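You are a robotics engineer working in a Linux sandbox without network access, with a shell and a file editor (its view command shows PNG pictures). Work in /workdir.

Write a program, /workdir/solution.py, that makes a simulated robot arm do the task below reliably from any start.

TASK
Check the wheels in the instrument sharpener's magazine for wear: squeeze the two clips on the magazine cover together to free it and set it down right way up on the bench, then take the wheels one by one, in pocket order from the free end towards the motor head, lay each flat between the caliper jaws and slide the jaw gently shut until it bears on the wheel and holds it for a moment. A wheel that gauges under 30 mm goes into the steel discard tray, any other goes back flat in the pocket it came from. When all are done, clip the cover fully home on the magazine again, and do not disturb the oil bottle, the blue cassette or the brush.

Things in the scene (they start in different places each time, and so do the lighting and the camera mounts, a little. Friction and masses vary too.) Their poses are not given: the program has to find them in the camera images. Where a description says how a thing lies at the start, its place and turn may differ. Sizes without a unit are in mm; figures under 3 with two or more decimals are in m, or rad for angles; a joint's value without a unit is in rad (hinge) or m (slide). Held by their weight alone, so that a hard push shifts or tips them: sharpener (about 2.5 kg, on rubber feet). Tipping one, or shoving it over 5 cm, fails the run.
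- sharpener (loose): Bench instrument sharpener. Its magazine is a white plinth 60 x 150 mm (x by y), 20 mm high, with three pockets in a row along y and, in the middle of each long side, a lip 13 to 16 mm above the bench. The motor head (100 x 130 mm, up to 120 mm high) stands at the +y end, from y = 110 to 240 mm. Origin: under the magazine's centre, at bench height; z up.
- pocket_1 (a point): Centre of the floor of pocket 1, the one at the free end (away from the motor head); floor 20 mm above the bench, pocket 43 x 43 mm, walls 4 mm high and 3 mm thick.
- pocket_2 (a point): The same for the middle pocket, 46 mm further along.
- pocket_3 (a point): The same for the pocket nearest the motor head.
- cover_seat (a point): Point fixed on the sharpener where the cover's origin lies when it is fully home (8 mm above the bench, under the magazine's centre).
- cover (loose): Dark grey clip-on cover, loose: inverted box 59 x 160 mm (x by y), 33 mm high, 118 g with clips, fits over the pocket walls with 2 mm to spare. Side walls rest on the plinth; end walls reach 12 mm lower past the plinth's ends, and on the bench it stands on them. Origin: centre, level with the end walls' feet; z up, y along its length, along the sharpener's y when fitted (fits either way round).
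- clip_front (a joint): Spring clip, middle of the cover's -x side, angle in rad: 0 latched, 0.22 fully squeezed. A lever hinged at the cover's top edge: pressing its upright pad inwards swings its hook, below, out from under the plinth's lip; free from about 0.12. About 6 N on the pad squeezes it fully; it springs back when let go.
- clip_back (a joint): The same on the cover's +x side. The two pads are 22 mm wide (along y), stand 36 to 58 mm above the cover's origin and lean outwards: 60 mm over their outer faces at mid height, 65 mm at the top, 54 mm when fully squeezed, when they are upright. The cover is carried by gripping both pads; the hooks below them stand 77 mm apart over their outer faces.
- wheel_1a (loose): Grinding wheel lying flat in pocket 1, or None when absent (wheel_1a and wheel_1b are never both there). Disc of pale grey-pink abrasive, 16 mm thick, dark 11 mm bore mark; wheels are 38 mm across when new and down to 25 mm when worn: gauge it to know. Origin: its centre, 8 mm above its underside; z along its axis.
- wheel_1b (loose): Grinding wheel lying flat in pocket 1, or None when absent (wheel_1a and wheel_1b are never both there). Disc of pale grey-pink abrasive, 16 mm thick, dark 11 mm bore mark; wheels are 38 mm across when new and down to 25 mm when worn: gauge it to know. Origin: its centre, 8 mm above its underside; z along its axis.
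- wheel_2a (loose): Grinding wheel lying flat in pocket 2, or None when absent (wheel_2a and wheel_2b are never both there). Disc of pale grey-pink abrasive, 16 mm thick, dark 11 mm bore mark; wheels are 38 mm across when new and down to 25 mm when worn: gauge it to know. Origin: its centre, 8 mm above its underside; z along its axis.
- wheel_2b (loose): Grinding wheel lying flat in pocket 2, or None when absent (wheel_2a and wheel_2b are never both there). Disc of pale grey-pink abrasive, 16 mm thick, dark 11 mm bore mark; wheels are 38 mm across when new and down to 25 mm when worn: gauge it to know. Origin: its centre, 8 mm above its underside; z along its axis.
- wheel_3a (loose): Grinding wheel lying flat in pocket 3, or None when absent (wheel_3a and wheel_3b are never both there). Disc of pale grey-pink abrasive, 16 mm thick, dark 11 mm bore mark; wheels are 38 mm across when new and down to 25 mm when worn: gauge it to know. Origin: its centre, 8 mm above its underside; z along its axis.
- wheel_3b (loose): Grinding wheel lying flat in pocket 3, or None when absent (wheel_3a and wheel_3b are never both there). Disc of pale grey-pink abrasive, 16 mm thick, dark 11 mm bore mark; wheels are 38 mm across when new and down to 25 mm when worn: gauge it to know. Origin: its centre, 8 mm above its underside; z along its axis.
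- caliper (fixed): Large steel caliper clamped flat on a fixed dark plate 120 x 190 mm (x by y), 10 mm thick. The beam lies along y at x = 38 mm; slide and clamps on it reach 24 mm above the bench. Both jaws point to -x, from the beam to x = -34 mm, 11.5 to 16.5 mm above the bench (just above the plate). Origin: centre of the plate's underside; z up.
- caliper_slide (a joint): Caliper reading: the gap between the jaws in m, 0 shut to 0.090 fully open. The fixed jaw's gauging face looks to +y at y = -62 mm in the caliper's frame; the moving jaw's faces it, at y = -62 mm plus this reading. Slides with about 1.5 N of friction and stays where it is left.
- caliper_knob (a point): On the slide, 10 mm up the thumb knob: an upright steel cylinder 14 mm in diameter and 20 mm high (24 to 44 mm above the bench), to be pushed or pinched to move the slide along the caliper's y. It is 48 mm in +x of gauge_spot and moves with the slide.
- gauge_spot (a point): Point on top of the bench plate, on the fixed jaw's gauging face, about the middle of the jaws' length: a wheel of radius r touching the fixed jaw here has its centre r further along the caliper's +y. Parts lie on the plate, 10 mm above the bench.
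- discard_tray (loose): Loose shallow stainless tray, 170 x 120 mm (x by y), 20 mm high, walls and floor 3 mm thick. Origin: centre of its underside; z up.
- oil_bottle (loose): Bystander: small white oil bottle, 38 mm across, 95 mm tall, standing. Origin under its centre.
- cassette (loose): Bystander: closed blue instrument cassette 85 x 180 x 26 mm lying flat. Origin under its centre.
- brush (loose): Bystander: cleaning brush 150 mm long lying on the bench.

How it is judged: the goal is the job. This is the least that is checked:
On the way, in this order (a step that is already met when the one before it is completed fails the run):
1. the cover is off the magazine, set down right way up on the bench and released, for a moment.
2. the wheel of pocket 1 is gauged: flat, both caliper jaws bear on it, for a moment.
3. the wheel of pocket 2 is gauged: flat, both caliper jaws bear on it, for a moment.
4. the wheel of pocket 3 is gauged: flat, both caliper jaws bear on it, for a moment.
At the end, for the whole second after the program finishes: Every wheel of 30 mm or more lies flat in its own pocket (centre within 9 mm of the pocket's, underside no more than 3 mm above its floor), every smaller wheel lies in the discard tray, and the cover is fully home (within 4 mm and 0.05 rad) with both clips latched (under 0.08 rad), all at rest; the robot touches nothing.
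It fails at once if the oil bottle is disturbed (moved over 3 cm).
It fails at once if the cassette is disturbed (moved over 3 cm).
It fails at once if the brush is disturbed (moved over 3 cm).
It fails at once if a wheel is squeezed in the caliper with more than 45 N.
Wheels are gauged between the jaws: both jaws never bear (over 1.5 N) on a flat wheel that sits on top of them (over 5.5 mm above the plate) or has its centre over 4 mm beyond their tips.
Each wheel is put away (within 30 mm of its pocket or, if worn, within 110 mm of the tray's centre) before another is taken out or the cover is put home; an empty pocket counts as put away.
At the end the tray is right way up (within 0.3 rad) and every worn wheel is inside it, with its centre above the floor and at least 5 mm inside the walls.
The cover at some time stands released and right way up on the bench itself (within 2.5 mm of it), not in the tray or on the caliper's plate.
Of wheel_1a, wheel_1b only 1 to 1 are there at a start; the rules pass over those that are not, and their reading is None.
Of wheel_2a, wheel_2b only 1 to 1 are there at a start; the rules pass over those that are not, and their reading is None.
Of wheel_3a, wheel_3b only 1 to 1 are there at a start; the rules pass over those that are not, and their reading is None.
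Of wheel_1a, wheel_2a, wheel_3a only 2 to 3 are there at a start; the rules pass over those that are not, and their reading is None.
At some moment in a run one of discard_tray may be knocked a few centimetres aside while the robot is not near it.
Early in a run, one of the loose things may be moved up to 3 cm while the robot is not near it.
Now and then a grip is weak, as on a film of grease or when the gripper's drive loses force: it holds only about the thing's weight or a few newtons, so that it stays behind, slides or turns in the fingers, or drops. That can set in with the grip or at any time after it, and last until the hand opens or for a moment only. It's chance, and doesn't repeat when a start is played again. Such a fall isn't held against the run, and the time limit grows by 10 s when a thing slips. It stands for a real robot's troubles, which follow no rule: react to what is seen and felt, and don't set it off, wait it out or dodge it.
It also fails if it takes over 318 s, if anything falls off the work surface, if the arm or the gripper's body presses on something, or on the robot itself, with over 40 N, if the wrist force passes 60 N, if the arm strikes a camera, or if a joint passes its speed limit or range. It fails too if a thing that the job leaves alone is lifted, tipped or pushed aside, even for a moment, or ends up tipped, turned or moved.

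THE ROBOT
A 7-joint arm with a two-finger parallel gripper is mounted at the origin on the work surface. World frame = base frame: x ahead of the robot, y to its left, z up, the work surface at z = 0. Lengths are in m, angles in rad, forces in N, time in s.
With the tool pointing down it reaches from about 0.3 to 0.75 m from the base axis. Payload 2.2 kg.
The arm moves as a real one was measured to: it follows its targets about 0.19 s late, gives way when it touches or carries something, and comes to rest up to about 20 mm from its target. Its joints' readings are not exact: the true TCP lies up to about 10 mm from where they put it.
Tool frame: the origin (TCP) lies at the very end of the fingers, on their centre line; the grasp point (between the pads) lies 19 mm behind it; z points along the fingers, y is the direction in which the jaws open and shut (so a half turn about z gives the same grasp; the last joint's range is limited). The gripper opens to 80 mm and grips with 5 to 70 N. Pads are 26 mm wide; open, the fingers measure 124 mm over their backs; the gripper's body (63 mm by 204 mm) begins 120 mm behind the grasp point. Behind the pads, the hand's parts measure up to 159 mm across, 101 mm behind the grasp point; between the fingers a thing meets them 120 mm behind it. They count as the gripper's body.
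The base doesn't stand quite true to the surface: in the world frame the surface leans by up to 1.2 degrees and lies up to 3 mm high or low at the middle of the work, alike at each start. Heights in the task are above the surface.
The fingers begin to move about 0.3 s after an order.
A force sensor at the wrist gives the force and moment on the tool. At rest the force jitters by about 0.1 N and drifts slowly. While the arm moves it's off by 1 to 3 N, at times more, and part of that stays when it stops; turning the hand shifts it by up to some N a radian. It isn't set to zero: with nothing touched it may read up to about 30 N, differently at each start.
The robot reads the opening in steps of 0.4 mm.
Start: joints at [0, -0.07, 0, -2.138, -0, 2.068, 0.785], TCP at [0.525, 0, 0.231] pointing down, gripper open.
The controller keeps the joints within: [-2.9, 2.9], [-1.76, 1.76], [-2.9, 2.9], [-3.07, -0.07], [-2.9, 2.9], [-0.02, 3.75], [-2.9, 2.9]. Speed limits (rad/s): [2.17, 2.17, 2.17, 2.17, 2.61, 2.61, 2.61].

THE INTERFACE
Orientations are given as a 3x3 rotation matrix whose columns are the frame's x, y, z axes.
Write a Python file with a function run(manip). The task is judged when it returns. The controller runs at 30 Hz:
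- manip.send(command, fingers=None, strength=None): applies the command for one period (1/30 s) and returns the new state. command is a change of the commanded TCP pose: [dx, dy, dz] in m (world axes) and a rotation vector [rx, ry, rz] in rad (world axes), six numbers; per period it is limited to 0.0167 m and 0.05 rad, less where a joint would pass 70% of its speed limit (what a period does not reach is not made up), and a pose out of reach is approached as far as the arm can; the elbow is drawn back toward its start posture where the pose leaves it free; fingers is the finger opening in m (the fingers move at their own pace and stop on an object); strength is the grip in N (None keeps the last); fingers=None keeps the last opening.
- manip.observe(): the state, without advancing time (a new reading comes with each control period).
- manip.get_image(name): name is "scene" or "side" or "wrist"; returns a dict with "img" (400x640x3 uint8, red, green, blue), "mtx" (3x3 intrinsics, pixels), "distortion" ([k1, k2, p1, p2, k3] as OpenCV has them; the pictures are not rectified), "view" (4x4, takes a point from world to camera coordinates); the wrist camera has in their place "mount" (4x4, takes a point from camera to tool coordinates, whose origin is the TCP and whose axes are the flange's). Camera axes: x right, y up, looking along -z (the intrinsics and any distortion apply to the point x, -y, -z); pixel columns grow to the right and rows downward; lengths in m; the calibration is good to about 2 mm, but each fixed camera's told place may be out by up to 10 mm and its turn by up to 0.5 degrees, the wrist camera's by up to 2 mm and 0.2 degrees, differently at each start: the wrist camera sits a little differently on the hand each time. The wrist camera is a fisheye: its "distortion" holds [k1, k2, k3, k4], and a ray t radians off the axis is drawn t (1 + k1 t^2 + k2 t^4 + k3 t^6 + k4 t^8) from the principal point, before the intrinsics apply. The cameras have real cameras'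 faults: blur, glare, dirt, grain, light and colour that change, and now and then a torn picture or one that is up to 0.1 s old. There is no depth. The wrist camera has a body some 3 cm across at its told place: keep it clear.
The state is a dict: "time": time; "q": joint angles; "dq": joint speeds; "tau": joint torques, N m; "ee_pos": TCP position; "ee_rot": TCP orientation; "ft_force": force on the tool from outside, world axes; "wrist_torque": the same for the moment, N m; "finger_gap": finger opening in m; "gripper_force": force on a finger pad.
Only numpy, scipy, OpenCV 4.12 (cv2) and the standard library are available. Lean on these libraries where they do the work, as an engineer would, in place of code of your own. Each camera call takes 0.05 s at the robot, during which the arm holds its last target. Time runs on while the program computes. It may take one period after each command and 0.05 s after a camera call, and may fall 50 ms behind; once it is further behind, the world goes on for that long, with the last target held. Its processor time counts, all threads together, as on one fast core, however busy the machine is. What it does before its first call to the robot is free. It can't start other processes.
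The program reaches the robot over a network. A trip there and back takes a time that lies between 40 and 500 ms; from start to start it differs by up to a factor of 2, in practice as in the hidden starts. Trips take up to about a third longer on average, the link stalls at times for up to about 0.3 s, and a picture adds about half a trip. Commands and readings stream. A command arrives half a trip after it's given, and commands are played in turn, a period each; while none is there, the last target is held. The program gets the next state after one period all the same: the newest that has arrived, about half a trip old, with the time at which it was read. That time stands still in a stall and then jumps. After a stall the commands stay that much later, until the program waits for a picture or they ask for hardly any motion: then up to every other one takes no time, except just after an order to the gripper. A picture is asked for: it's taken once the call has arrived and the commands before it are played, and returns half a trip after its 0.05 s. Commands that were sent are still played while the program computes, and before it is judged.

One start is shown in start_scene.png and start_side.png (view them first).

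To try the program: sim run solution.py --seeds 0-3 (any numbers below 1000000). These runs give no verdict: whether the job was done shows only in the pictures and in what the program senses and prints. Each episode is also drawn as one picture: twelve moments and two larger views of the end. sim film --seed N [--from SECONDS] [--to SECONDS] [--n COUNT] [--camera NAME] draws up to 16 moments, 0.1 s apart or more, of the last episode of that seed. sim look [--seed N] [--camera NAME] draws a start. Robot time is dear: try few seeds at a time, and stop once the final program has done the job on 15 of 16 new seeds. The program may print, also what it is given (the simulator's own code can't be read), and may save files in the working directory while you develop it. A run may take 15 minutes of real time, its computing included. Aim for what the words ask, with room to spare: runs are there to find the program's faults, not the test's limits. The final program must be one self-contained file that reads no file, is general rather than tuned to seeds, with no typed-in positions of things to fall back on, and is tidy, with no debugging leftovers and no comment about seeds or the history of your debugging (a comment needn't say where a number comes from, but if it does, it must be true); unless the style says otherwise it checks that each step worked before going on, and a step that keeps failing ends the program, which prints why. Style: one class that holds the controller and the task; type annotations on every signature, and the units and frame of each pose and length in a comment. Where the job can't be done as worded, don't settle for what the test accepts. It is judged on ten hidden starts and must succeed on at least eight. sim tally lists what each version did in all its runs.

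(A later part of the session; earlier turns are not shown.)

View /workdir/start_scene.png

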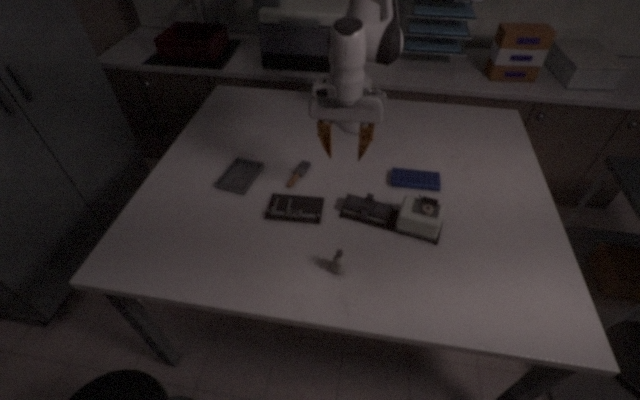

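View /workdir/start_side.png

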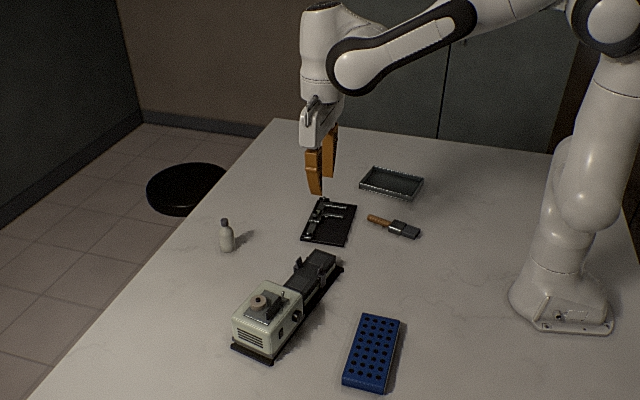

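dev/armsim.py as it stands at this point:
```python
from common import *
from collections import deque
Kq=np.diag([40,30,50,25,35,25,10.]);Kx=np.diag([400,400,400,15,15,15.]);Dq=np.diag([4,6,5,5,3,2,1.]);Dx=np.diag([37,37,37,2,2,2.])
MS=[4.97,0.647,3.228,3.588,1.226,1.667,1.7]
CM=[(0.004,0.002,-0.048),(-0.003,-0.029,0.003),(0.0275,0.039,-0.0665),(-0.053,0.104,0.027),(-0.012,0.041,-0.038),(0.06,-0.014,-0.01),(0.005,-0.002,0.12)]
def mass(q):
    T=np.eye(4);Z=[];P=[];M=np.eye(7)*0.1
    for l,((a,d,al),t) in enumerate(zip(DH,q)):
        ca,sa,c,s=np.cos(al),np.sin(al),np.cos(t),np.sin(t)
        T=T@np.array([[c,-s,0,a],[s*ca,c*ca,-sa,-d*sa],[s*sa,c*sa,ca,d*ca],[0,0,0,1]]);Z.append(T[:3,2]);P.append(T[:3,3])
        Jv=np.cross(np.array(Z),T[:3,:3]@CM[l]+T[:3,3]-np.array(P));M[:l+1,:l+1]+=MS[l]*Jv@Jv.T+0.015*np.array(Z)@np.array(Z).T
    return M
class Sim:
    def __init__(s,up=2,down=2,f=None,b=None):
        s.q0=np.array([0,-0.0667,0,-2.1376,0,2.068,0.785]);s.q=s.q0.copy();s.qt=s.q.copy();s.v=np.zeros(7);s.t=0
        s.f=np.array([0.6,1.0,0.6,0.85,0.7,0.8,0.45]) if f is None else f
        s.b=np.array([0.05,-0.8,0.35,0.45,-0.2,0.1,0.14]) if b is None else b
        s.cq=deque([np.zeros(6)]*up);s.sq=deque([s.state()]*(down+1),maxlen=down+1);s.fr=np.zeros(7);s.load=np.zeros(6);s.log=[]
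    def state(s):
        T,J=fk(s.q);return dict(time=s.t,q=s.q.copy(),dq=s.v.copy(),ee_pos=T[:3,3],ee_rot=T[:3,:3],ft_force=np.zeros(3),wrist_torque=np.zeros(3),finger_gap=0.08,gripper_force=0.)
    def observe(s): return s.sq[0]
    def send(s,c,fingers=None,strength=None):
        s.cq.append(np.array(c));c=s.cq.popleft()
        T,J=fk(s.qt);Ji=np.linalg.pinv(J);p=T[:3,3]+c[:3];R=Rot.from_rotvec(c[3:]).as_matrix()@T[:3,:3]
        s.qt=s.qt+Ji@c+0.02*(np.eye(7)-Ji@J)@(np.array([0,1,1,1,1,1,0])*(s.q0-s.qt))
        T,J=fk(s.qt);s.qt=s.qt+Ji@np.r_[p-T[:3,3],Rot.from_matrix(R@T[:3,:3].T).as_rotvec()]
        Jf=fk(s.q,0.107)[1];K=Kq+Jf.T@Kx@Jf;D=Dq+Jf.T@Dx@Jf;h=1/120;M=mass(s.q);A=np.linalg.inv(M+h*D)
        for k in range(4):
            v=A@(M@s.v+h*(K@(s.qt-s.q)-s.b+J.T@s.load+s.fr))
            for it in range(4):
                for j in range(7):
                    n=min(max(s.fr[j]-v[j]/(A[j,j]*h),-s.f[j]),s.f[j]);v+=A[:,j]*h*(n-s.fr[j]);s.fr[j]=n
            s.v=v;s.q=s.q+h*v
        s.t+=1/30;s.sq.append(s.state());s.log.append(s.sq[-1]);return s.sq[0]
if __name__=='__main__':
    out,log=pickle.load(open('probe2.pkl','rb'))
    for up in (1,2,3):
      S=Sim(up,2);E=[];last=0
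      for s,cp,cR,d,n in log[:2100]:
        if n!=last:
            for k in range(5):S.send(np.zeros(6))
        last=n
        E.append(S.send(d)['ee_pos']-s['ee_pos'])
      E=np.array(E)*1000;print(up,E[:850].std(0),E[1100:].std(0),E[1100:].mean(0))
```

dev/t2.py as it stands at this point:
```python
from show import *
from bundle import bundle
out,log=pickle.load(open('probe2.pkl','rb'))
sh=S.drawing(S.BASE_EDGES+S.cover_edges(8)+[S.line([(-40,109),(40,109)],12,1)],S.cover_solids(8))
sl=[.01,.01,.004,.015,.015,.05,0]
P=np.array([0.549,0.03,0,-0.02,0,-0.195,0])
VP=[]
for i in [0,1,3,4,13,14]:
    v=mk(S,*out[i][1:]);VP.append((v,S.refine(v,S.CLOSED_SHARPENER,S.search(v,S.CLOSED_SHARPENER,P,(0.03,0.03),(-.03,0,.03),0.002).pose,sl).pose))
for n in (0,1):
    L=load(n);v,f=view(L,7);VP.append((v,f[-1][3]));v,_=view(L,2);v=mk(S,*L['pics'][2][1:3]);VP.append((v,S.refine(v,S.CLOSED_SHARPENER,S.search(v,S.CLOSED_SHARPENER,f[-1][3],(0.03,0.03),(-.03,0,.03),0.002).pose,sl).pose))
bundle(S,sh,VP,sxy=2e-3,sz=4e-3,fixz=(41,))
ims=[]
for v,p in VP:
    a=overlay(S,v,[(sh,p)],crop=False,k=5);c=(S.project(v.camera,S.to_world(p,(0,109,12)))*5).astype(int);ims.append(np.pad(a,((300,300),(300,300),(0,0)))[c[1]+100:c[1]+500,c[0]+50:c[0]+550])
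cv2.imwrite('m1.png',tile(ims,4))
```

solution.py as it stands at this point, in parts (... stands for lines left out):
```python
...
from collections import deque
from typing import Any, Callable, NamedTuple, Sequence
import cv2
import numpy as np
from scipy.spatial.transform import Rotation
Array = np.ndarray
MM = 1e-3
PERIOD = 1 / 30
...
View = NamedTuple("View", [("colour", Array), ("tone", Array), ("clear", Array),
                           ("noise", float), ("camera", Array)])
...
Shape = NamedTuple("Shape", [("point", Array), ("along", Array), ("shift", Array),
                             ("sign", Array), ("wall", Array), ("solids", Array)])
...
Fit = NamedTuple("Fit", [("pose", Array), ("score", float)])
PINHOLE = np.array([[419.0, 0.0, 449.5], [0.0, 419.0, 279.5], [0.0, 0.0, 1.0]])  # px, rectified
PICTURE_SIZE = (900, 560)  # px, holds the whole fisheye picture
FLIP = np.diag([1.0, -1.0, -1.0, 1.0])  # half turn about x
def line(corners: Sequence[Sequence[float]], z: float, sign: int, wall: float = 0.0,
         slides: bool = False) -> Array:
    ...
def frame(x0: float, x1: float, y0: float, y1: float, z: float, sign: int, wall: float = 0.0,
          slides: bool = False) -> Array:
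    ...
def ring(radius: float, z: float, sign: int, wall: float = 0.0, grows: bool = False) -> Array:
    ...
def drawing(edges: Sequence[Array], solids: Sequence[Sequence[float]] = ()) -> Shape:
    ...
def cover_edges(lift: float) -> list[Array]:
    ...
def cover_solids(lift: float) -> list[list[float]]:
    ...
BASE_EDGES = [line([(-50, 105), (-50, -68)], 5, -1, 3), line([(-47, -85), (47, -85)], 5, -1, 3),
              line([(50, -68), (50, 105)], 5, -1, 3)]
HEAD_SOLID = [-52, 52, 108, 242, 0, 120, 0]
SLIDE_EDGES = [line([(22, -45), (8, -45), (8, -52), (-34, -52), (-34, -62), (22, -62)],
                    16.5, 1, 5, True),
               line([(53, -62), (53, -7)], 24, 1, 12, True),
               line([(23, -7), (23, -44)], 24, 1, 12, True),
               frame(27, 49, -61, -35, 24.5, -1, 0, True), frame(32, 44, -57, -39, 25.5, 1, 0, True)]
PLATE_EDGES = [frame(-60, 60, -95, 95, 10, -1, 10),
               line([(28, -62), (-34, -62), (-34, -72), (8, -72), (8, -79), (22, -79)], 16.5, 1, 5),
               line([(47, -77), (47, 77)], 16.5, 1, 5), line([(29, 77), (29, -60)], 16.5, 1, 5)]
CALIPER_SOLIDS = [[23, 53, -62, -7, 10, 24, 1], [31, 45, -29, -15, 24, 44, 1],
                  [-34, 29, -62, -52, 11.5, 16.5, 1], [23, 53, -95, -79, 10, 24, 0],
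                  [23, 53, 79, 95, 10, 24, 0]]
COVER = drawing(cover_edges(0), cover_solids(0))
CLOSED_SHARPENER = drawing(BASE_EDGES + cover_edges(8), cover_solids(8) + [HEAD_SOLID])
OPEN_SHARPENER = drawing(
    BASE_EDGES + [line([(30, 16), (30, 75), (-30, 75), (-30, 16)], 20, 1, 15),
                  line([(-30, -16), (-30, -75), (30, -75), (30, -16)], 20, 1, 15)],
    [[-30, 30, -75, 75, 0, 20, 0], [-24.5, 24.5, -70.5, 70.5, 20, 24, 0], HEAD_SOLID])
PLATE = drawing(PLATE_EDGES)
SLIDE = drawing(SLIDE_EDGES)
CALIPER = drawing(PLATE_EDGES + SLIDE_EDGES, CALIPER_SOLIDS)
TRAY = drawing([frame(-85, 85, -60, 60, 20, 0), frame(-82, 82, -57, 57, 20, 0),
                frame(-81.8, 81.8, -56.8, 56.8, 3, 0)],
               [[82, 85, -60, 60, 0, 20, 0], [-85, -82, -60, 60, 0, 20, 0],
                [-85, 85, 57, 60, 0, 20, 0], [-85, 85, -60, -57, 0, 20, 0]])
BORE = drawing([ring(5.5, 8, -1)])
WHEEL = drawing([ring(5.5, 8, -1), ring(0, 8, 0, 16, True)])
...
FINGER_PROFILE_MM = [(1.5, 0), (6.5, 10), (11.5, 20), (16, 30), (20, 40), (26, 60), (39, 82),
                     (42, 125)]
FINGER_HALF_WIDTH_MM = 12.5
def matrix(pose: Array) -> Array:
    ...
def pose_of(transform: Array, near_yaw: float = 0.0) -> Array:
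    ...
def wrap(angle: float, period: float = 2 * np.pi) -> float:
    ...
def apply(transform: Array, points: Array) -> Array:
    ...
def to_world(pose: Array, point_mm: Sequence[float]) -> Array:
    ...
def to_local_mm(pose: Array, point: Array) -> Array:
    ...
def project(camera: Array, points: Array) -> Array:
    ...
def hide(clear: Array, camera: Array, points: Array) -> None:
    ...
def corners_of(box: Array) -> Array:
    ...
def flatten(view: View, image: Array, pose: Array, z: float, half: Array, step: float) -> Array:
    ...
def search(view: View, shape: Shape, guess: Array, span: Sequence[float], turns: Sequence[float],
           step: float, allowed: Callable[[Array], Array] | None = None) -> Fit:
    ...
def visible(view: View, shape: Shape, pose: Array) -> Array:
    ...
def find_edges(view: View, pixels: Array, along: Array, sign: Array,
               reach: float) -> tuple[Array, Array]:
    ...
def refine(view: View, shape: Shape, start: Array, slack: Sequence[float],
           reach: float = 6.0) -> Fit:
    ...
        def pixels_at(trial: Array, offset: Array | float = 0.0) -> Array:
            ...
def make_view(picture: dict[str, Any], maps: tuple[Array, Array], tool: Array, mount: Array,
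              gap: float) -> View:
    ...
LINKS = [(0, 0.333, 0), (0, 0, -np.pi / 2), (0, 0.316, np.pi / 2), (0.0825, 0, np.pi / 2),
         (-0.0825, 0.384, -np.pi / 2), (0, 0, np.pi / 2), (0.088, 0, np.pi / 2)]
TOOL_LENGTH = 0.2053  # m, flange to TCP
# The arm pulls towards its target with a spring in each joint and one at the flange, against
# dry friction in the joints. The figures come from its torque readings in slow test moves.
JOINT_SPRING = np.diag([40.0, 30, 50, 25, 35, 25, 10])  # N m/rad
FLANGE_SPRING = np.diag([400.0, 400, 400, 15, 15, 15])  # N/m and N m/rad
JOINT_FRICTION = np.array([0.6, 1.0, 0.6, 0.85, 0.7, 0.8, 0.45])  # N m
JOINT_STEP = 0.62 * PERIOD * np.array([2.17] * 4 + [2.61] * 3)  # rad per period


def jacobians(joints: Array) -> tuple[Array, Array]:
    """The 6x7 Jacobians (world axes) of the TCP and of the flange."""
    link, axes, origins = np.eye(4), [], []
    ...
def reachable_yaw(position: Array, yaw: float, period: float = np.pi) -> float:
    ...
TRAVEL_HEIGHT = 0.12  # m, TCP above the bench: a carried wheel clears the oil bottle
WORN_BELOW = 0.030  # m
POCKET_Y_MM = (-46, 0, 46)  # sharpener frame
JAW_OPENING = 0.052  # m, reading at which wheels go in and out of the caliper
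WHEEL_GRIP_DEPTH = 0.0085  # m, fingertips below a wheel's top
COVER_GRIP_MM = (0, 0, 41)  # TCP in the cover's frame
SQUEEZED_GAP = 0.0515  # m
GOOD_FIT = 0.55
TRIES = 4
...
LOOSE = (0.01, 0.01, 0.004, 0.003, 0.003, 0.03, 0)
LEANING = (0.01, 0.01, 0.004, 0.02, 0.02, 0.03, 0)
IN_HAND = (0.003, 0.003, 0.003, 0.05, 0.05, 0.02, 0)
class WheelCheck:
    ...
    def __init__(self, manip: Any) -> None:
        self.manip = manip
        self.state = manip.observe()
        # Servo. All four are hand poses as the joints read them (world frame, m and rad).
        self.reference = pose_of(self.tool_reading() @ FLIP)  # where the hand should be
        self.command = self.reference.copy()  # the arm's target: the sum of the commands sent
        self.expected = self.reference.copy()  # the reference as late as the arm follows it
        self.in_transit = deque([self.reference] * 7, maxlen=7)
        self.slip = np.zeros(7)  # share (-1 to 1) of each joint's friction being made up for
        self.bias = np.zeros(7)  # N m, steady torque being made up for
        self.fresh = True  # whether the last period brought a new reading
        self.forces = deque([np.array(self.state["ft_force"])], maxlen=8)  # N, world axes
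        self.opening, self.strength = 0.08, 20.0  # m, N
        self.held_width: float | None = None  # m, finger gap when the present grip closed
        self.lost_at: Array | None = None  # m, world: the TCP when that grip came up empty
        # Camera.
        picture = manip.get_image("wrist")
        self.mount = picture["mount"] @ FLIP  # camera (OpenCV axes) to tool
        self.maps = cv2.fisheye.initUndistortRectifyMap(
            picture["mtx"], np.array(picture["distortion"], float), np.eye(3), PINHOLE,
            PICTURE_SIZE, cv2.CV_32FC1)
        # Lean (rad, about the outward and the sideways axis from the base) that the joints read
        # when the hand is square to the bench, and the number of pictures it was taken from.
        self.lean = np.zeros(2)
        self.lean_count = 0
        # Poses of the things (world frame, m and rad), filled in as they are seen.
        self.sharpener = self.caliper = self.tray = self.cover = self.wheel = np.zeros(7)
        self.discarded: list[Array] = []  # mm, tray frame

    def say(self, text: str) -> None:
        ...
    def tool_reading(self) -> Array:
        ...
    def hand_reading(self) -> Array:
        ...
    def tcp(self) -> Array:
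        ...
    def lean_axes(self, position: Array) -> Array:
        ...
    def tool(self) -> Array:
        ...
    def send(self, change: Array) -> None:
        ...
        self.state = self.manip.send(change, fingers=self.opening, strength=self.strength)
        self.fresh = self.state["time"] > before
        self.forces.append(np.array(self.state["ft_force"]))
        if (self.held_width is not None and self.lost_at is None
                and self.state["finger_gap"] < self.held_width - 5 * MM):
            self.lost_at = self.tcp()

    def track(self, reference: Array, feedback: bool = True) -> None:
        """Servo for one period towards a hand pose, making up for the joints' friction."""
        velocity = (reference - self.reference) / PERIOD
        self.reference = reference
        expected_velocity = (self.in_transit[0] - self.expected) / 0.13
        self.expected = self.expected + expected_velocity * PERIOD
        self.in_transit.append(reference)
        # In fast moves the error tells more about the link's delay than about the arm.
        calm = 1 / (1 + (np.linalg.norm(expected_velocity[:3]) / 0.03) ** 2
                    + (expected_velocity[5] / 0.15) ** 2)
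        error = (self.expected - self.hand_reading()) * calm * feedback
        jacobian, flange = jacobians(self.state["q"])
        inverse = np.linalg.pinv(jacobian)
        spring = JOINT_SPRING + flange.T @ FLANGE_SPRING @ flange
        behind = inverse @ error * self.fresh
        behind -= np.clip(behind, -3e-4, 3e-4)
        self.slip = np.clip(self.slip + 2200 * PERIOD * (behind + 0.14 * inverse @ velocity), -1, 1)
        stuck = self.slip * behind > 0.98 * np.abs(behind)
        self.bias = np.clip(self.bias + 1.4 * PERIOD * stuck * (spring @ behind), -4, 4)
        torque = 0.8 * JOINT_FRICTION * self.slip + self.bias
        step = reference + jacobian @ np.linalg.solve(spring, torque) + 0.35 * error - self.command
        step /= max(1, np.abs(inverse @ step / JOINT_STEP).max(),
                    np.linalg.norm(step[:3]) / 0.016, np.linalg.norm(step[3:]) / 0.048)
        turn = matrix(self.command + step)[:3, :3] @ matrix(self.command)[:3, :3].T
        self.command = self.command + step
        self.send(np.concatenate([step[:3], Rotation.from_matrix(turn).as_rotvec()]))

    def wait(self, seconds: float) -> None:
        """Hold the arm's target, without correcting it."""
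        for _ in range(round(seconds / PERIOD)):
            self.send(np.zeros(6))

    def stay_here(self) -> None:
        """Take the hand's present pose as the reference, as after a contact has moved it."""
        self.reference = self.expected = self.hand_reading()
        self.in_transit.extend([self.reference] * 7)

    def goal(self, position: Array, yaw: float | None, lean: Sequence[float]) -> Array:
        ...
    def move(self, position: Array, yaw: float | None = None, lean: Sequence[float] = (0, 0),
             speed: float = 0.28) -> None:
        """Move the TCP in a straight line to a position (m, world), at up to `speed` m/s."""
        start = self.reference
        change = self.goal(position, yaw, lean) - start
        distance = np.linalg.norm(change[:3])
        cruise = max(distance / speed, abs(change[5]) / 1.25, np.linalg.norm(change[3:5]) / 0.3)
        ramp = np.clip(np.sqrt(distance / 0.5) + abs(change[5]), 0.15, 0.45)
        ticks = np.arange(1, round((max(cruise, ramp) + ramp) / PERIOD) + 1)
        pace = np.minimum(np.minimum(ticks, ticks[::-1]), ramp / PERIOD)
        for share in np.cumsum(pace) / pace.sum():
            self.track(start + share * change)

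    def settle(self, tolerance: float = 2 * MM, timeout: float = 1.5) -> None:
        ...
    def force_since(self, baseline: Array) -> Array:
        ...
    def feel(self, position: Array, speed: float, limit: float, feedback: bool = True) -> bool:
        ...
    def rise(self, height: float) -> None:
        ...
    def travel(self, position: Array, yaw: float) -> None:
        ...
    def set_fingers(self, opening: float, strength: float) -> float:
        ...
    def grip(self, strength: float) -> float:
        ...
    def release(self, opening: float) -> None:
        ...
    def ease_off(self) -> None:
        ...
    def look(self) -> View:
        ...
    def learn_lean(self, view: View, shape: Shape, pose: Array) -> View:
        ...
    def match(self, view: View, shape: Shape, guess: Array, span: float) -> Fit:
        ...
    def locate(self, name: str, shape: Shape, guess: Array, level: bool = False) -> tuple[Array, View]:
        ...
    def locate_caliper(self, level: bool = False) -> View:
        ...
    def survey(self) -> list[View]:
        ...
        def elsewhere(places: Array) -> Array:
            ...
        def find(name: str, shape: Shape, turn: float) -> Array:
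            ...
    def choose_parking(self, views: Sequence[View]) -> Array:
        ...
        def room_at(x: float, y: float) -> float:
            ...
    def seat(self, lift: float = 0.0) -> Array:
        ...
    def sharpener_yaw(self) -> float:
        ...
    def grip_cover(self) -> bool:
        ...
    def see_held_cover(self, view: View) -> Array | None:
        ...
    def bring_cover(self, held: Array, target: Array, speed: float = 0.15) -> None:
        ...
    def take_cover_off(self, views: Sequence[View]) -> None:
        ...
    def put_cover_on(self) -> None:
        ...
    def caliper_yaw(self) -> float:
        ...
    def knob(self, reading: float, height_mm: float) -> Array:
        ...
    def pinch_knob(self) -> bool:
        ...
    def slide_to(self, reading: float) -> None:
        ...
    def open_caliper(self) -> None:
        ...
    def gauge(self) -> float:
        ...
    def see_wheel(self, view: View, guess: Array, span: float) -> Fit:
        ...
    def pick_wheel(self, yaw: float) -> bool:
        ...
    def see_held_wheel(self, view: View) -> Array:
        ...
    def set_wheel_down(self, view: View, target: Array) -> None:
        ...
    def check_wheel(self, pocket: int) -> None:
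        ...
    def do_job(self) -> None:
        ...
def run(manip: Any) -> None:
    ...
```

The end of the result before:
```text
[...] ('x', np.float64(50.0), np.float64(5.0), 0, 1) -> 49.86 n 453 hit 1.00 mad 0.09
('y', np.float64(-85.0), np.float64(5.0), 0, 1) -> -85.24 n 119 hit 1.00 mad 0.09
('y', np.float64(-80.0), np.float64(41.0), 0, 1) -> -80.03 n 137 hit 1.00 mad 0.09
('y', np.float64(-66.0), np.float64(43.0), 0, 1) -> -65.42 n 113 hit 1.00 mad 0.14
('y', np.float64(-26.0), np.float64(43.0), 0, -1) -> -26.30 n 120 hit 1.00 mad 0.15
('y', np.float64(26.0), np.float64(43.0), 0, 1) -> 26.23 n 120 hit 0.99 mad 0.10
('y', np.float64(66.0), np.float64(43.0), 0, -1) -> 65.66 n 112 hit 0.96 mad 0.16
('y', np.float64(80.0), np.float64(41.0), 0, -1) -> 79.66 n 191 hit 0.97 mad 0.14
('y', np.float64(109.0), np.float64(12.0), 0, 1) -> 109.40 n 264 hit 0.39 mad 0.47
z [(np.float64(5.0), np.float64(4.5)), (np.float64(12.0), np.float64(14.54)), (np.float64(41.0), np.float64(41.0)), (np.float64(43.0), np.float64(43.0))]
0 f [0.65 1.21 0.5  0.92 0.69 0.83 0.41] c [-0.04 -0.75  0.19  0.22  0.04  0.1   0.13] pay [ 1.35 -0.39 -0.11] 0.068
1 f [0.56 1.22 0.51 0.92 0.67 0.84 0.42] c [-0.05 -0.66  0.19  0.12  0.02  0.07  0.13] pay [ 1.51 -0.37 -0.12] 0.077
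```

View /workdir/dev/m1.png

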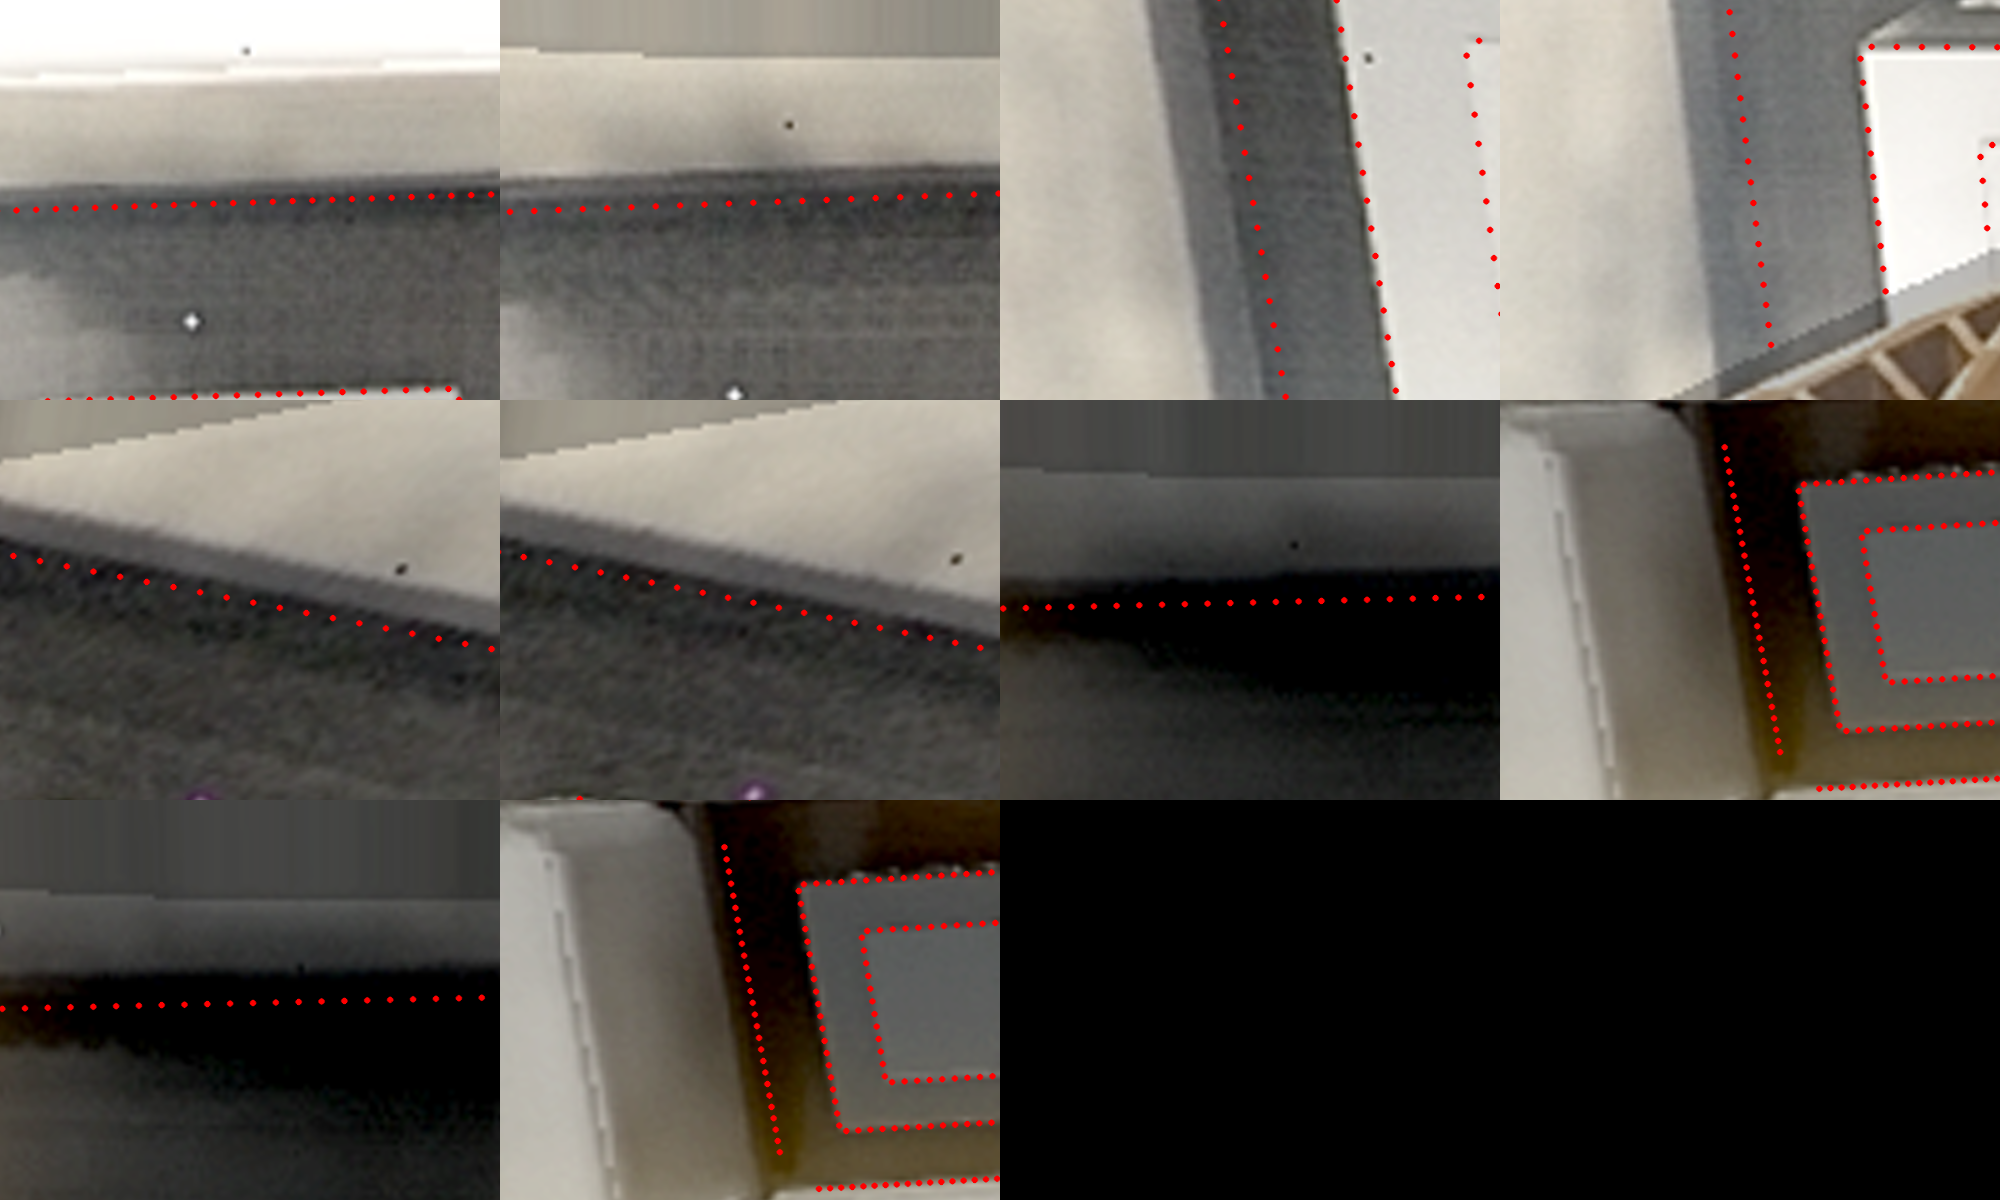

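```bash
cd /workdir/dev; sed -i 's/(-40,109),(40,109)\],12/(-40,110),(40,110)],30/' t2.py; python3 t2.py | tail -2
python3 - <<'E'
s=open('armsim.py').read()
s=s.replace("s.f=np.array([0.6,1.0,0.6,0.85,0.7,0.8,0.45])","s.f=np.array([0.58,1.15,0.5,0.9,0.68,0.83,0.42])").replace("s.b=np.array([0.05,-0.8,0.35,0.45,-0.2,0.1,0.14])","s.pay=np.array([1.5,-0.37,-0.12]);s.b=np.array([-0.05,-0.66,0.19,0.12,0.02,0.07,0.13])")
s=s.replace("-s.b+J.T@s.load","-s.b-Jf[2]*s.pay[0]-np.cross(T[:3,:2]@s.pay[1:],[0,0,1])@Jf[3:]+J.T@s.load")
s=s.replace("    def observe(s)","""    def get_image(s,n):
        for k in range(5): s.send(np.zeros(6))
        return dict(mount=np.eye(4),mtx=np.array([[419,0,320],[0,419,200],[0,0,1.]]),distortion=np.zeros(4))
    def observe(s)""")
open('armsim.py','w').write(s)
s=open('../solution.py').read()
a=s.index("    def track(");b=s.index("    def wait(")
s=s[:a]+'''    def track(self, reference: Array, feedback: bool = True) -> None:
        """Servo for one period towards a hand pose, making up for the joints' friction."""
        velocity = (reference - self.reference) / PERIOD
        self.reference = reference
        expected_velocity = (self.in_transit[-P['nd']] - self.expected) / P['lag']
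        self.expected = self.expected + expected_velocity * PERIOD
        self.in_transit.append(reference)
        # In fast moves the error tells more about the link's delay than about the arm.
        calm = feedback / (1 + (np.linalg.norm(expected_velocity[:3]) / P['calm']) ** 2
                           + (expected_velocity[5] / 0.15) ** 2)
        jacobian, flange = jacobians(self.state["q"])
        error = calm * (self.expected - self.hand_reading())
        error_rate = calm * (expected_velocity - jacobian @ self.state["dq"])
        inverse = np.linalg.pinv(jacobian)
        spring = JOINT_SPRING + flange.T @ FLANGE_SPRING @ flange
        behind = inverse @ (error + P['td'] * error_rate) * self.fresh
        behind -= np.clip(behind, -P['dz'], P['dz'])
        self.slip = np.clip(self.slip + P['G'] * PERIOD * (behind + P['gv'] * inverse @ velocity), -1, 1)
        stuck = self.slip * behind > 0.98 * np.abs(behind)
        self.bias = np.clip(self.bias + P['ki'] * PERIOD * stuck * (spring @ behind), -4, 4)
        self.bias *= 1 - P['leak'] * PERIOD
        load = np.cross(self.state["ee_rot"] @ PAYLOAD_MOMENT, (0, 0, 1)) @ flange[3:]
        torque = P['fs'] * JOINT_FRICTION * self.slip + self.bias + JOINT_BIAS + load + PAYLOAD * flange[2]
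        step = reference + jacobian @ np.linalg.solve(spring, torque) + P['kp'] * error - self.command
        step /= max(1, np.abs(inverse @ step / JOINT_STEP).max(),
                    np.linalg.norm(step[:3]) / 0.016, np.linalg.norm(step[3:]) / 0.048)
        turn = matrix(self.command + step)[:3, :3] @ matrix(self.command)[:3, :3].T
        self.command = self.command + step
        self.send(np.concatenate([step[:3], Rotation.from_matrix(turn).as_rotvec()]))

'''+s[b:]
s=s.replace("JOINT_FRICTION = np.array([0.6, 1.0, 0.6, 0.85, 0.7, 0.8, 0.45])  # N m","""JOINT_FRICTION = np.array([0.58, 1.15, 0.5, 0.9, 0.68, 0.83, 0.42])  # N m
JOINT_BIAS = np.array([-0.05, -0.66, 0.19, 0.12, 0.02, 0.07, 0.13])  # N m
PAYLOAD = 1.5  # N, weight of the hand that the arm does not make up for
PAYLOAD_MOMENT = np.array([-0.37, -0.12, 0])  # N m, that weight times its place in the tool frame
P=dict(nd=7,lag=0.13,calm=0.03,td=0,dz=3e-4,G=2200,gv=0.14,ki=1.4,leak=0,fs=0.8,kp=0.35,acc=0.5)""").replace("deque([self.reference] * 7, maxlen=7)","deque([self.reference] * 9, maxlen=9)").replace("self.reference] * 7)","self.reference] * 9)").replace("np.sqrt(distance / 0.5)","np.sqrt(distance / P['acc'])")
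open('tunable.py','w').write(s)
E
cat > tune.py <<'E'
import sys
from armsim import *
import tunable as S
cv2.setNumThreads(1)
P0=dict(S.P)
def trial(seed):
    r=np.random.default_rng(seed);lat=[(2,1),(3,2),(3,2),(4,3),(4,2),(5,3)][seed%6]
    m=Sim(*lat);m.f*=r.uniform(0.87,1.13,7);m.b+=r.normal(0,0.07,7);m.pay*=r.uniform(0.8,1.2,3)
    j=S.WheelCheck(m);res=[]
    for n in range(2):
        p=np.r_[r.uniform(0.45,0.65),r.uniform(0,0.25) if n%2 else r.uniform(-0.25,-0.05),0.08];y=(1.57 if n%2 else -1.5)+r.uniform(-.3,.3)
        t0=m.t;j.travel(p,y);m.get_image('w');ta=m.t
        p=p+np.r_[r.normal(0,0.003,2),-0.035];j.move(p);j.settle(0.001,2.5);tb=m.t;m.get_image('w')
        p=p+np.r_[r.normal(0,0.0007,2),0];j.move(p);j.settle(0.0008,2.5);tc=m.t
        k=len(m.log);j.feel(p-(0,0,0.018),0.016,5);E=np.array([s['ee_pos']-p for s in m.log[k:]])
        h=np.linalg.norm(E[:,:2],axis=1)*1000;yaw=abs(j.hand_reading()[5]-y)
        res.append([ta-t0,tb-ta,tc-tb,h.mean(),h.max(),yaw*100]);j.rise(0.08)
    return res
def ev(k):
    S.P.update(P0);S.P.update(k);R=np.vstack([trial(i) for i in range(6)]);m=R.mean(0);x=R.max(0)
    return round(m[:3].sum()*0.5+m[3]+m[4]+0.5*x[4]+m[5],2),k,m.round(2),x.round(2)
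if __name__=='__main__':
    from multiprocessing import Pool
    r=np.random.default_rng(0)
    lo=dict(nd=4,lag=0.08,calm=0.01,td=0,dz=1e-4,G=500,gv=0.03,ki=0.4,leak=0,fs=0.6,kp=0,acc=0.15);hi=dict(nd=9,lag=0.22,calm=0.08,td=0.4,dz=8e-4,G=5000,gv=0.6,ki=3,leak=0.6,fs=1.05,kp=1,acc=0.6)
    ks=list(lo);L=np.array([lo[k] for k in ks]);H=np.array([hi[k] for k in ks]);mu=np.full(len(ks),0.45);sd=np.full(len(ks),0.28)
    with Pool(4) as p:
        print(p.map(ev,[{}])[0])
        for g in range(7):
            X=np.clip(r.normal(mu,sd,(48,len(ks))),0,1)
            K=[{k:(int(round(v)) if k=='nd' else float('%.3g'%v)) for k,v in zip(ks,L+(H-L)*x)} for x in X]
            R=p.map(ev,K);o=np.argsort([x[0] for x in R]);mu=X[o[:10]].mean(0);sd=0.7*X[o[:10]].std(0)+0.3*sd
            print(R[o[0]],flush=True)
        k={k:(int(round(v)) if k=='nd' else float('%.3g'%v)) for k,v in zip(ks,L+(H-L)*mu)};print(p.map(ev,[k])[0])
E
export OMP_NUM_THREADS=1; time python3 tune.py
```

```text
('y', np.float64(110.0), np.float64(30.0), 0, 1) -> 109.36 n 263 hit 0.58 mad 0.53
z [(np.float64(5.0), np.float64(4.62)), (np.float64(30.0), np.float64(31.83)), (np.float64(41.0), np.float64(41.0)), (np.float64(43.0), np.float64(42.97))]
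(np.float64(7.71), {}, array([4.26, 2.38, 0.9 , 0.97, 1.6 , 0.12]), array([5.8 , 3.03, 1.57, 1.66, 2.46, 0.34]))
(np.float64(6.64), {'nd': 9, 'lag': 0.179, 'calm': 0.0624, 'td': 0.185, 'dz': 0.000595, 'G': 2990.0, 'gv': 0.384, 'ki': 1.46, 'leak': 0.0224, 'fs': 0.932, 'kp': 0.0, 'acc': 0.322}, array([4.16, 1.97, 1.1 , 0.63, 1.32, 0.13]), array([5.63, 3.17, 1.67, 0.75, 1.89, 0.42]))
(np.float64(6.12), {'nd': 7, 'lag': 0.162, 'calm': 0.0371, 'td': 0.112, 'dz': 0.000637, 'G': 1190.0, 'gv': 0.189, 'ki': 0.4, 'leak': 0.364, 'fs': 0.886, 'kp': 0.466, 'acc': 0.381}, array([4.29, 2.27, 0.86, 0.57, 1.  , 0.1 ]), array([5.97, 3.1 , 1.43, 0.9 , 1.48, 0.32]))
(np.float64(6.29), {'nd': 6, 'lag': 0.201, 'calm': 0.0501, 'td': 0.0457, 'dz': 0.000488, 'G': 1910.0, 'gv': 0.168, 'ki': 0.851, 'leak': 0.296, 'fs': 0.776, 'kp': 0.201, 'acc': 0.177}, array([4.3 , 2.23, 1.29, 0.65, 0.94, 0.11]), array([6.  , 3.4 , 2.97, 1.02, 1.37, 0.24]))
(np.float64(6.23), {'nd': 7, 'lag': 0.161, 'calm': 0.0251, 'td': 0.201, 'dz': 0.000697, 'G': 882.0, 'gv': 0.261, 'ki': 1.18, 'leak': 0.172, 'fs': 0.911, 'kp': 0.301, 'acc': 0.517}, array([4.52, 2.23, 1.06, 0.52, 0.93, 0.12]), array([5.83, 3.03, 2.1 , 1.  , 1.52, 0.35]))
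(np.float64(6.22), {'nd': 6, 'lag': 0.164, 'calm': 0.0746, 'td': 0.239, 'dz': 0.000594, 'G': 842.0, 'gv': 0.24, 'ki': 1.48, 'leak': 0.0615, 'fs': 0.885, 'kp': 0.288, 'acc': 0.201}, array([4.52, 2.26, 0.85, 0.57, 0.98, 0.13]), array([6.47, 3.33, 1.43, 0.83, 1.43, 0.34]))
(np.float64(6.0), {'nd': 7, 'lag': 0.219, 'calm': 0.0507, 'td': 0.0872, 'dz': 0.0008, 'G': 1450.0, 'gv': 0.167, 'ki': 1.4, 'leak': 0.0, 'fs': 0.738, 'kp': 0.484, 'acc': 0.163}, array([4.38, 2.18, 0.93, 0.55, 0.89, 0.09]), array([6.17, 3.4 , 1.57, 0.93, 1.47, 0.23]))
(np.float64(6.07), {'nd': 8, 'lag': 0.206, 'calm': 0.0415, 'td': 0.147, 'dz': 0.00042, 'G': 1210.0, 'gv': 0.235, 'ki': 0.696, 'leak': 0.134, 'fs': 0.817, 'kp': 0.518, 'acc': 0.226}, array([4.21, 2.22, 1.1 , 0.56, 0.96, 0.09]), array([5.33, 3.3 , 2.4 , 0.87, 1.39, 0.23]))
(np.float64(6.32), {'nd': 8, 'lag': 0.183, 'calm': 0.0421, 'td': 0.149, 'dz': 0.000573, 'G': 1500.0, 'gv': 0.198, 'ki': 1.05, 'leak': 0.147, 'fs': 0.826, 'kp': 0.364, 'acc': 0.212}, array([4.21, 2.1 , 1.24, 0.63, 1.02, 0.13]), array([5.4 , 3.3 , 2.97, 0.98, 1.54, 0.34]))

real	8m36.888s
user	33m14.520s
sys	0m2.479s
```

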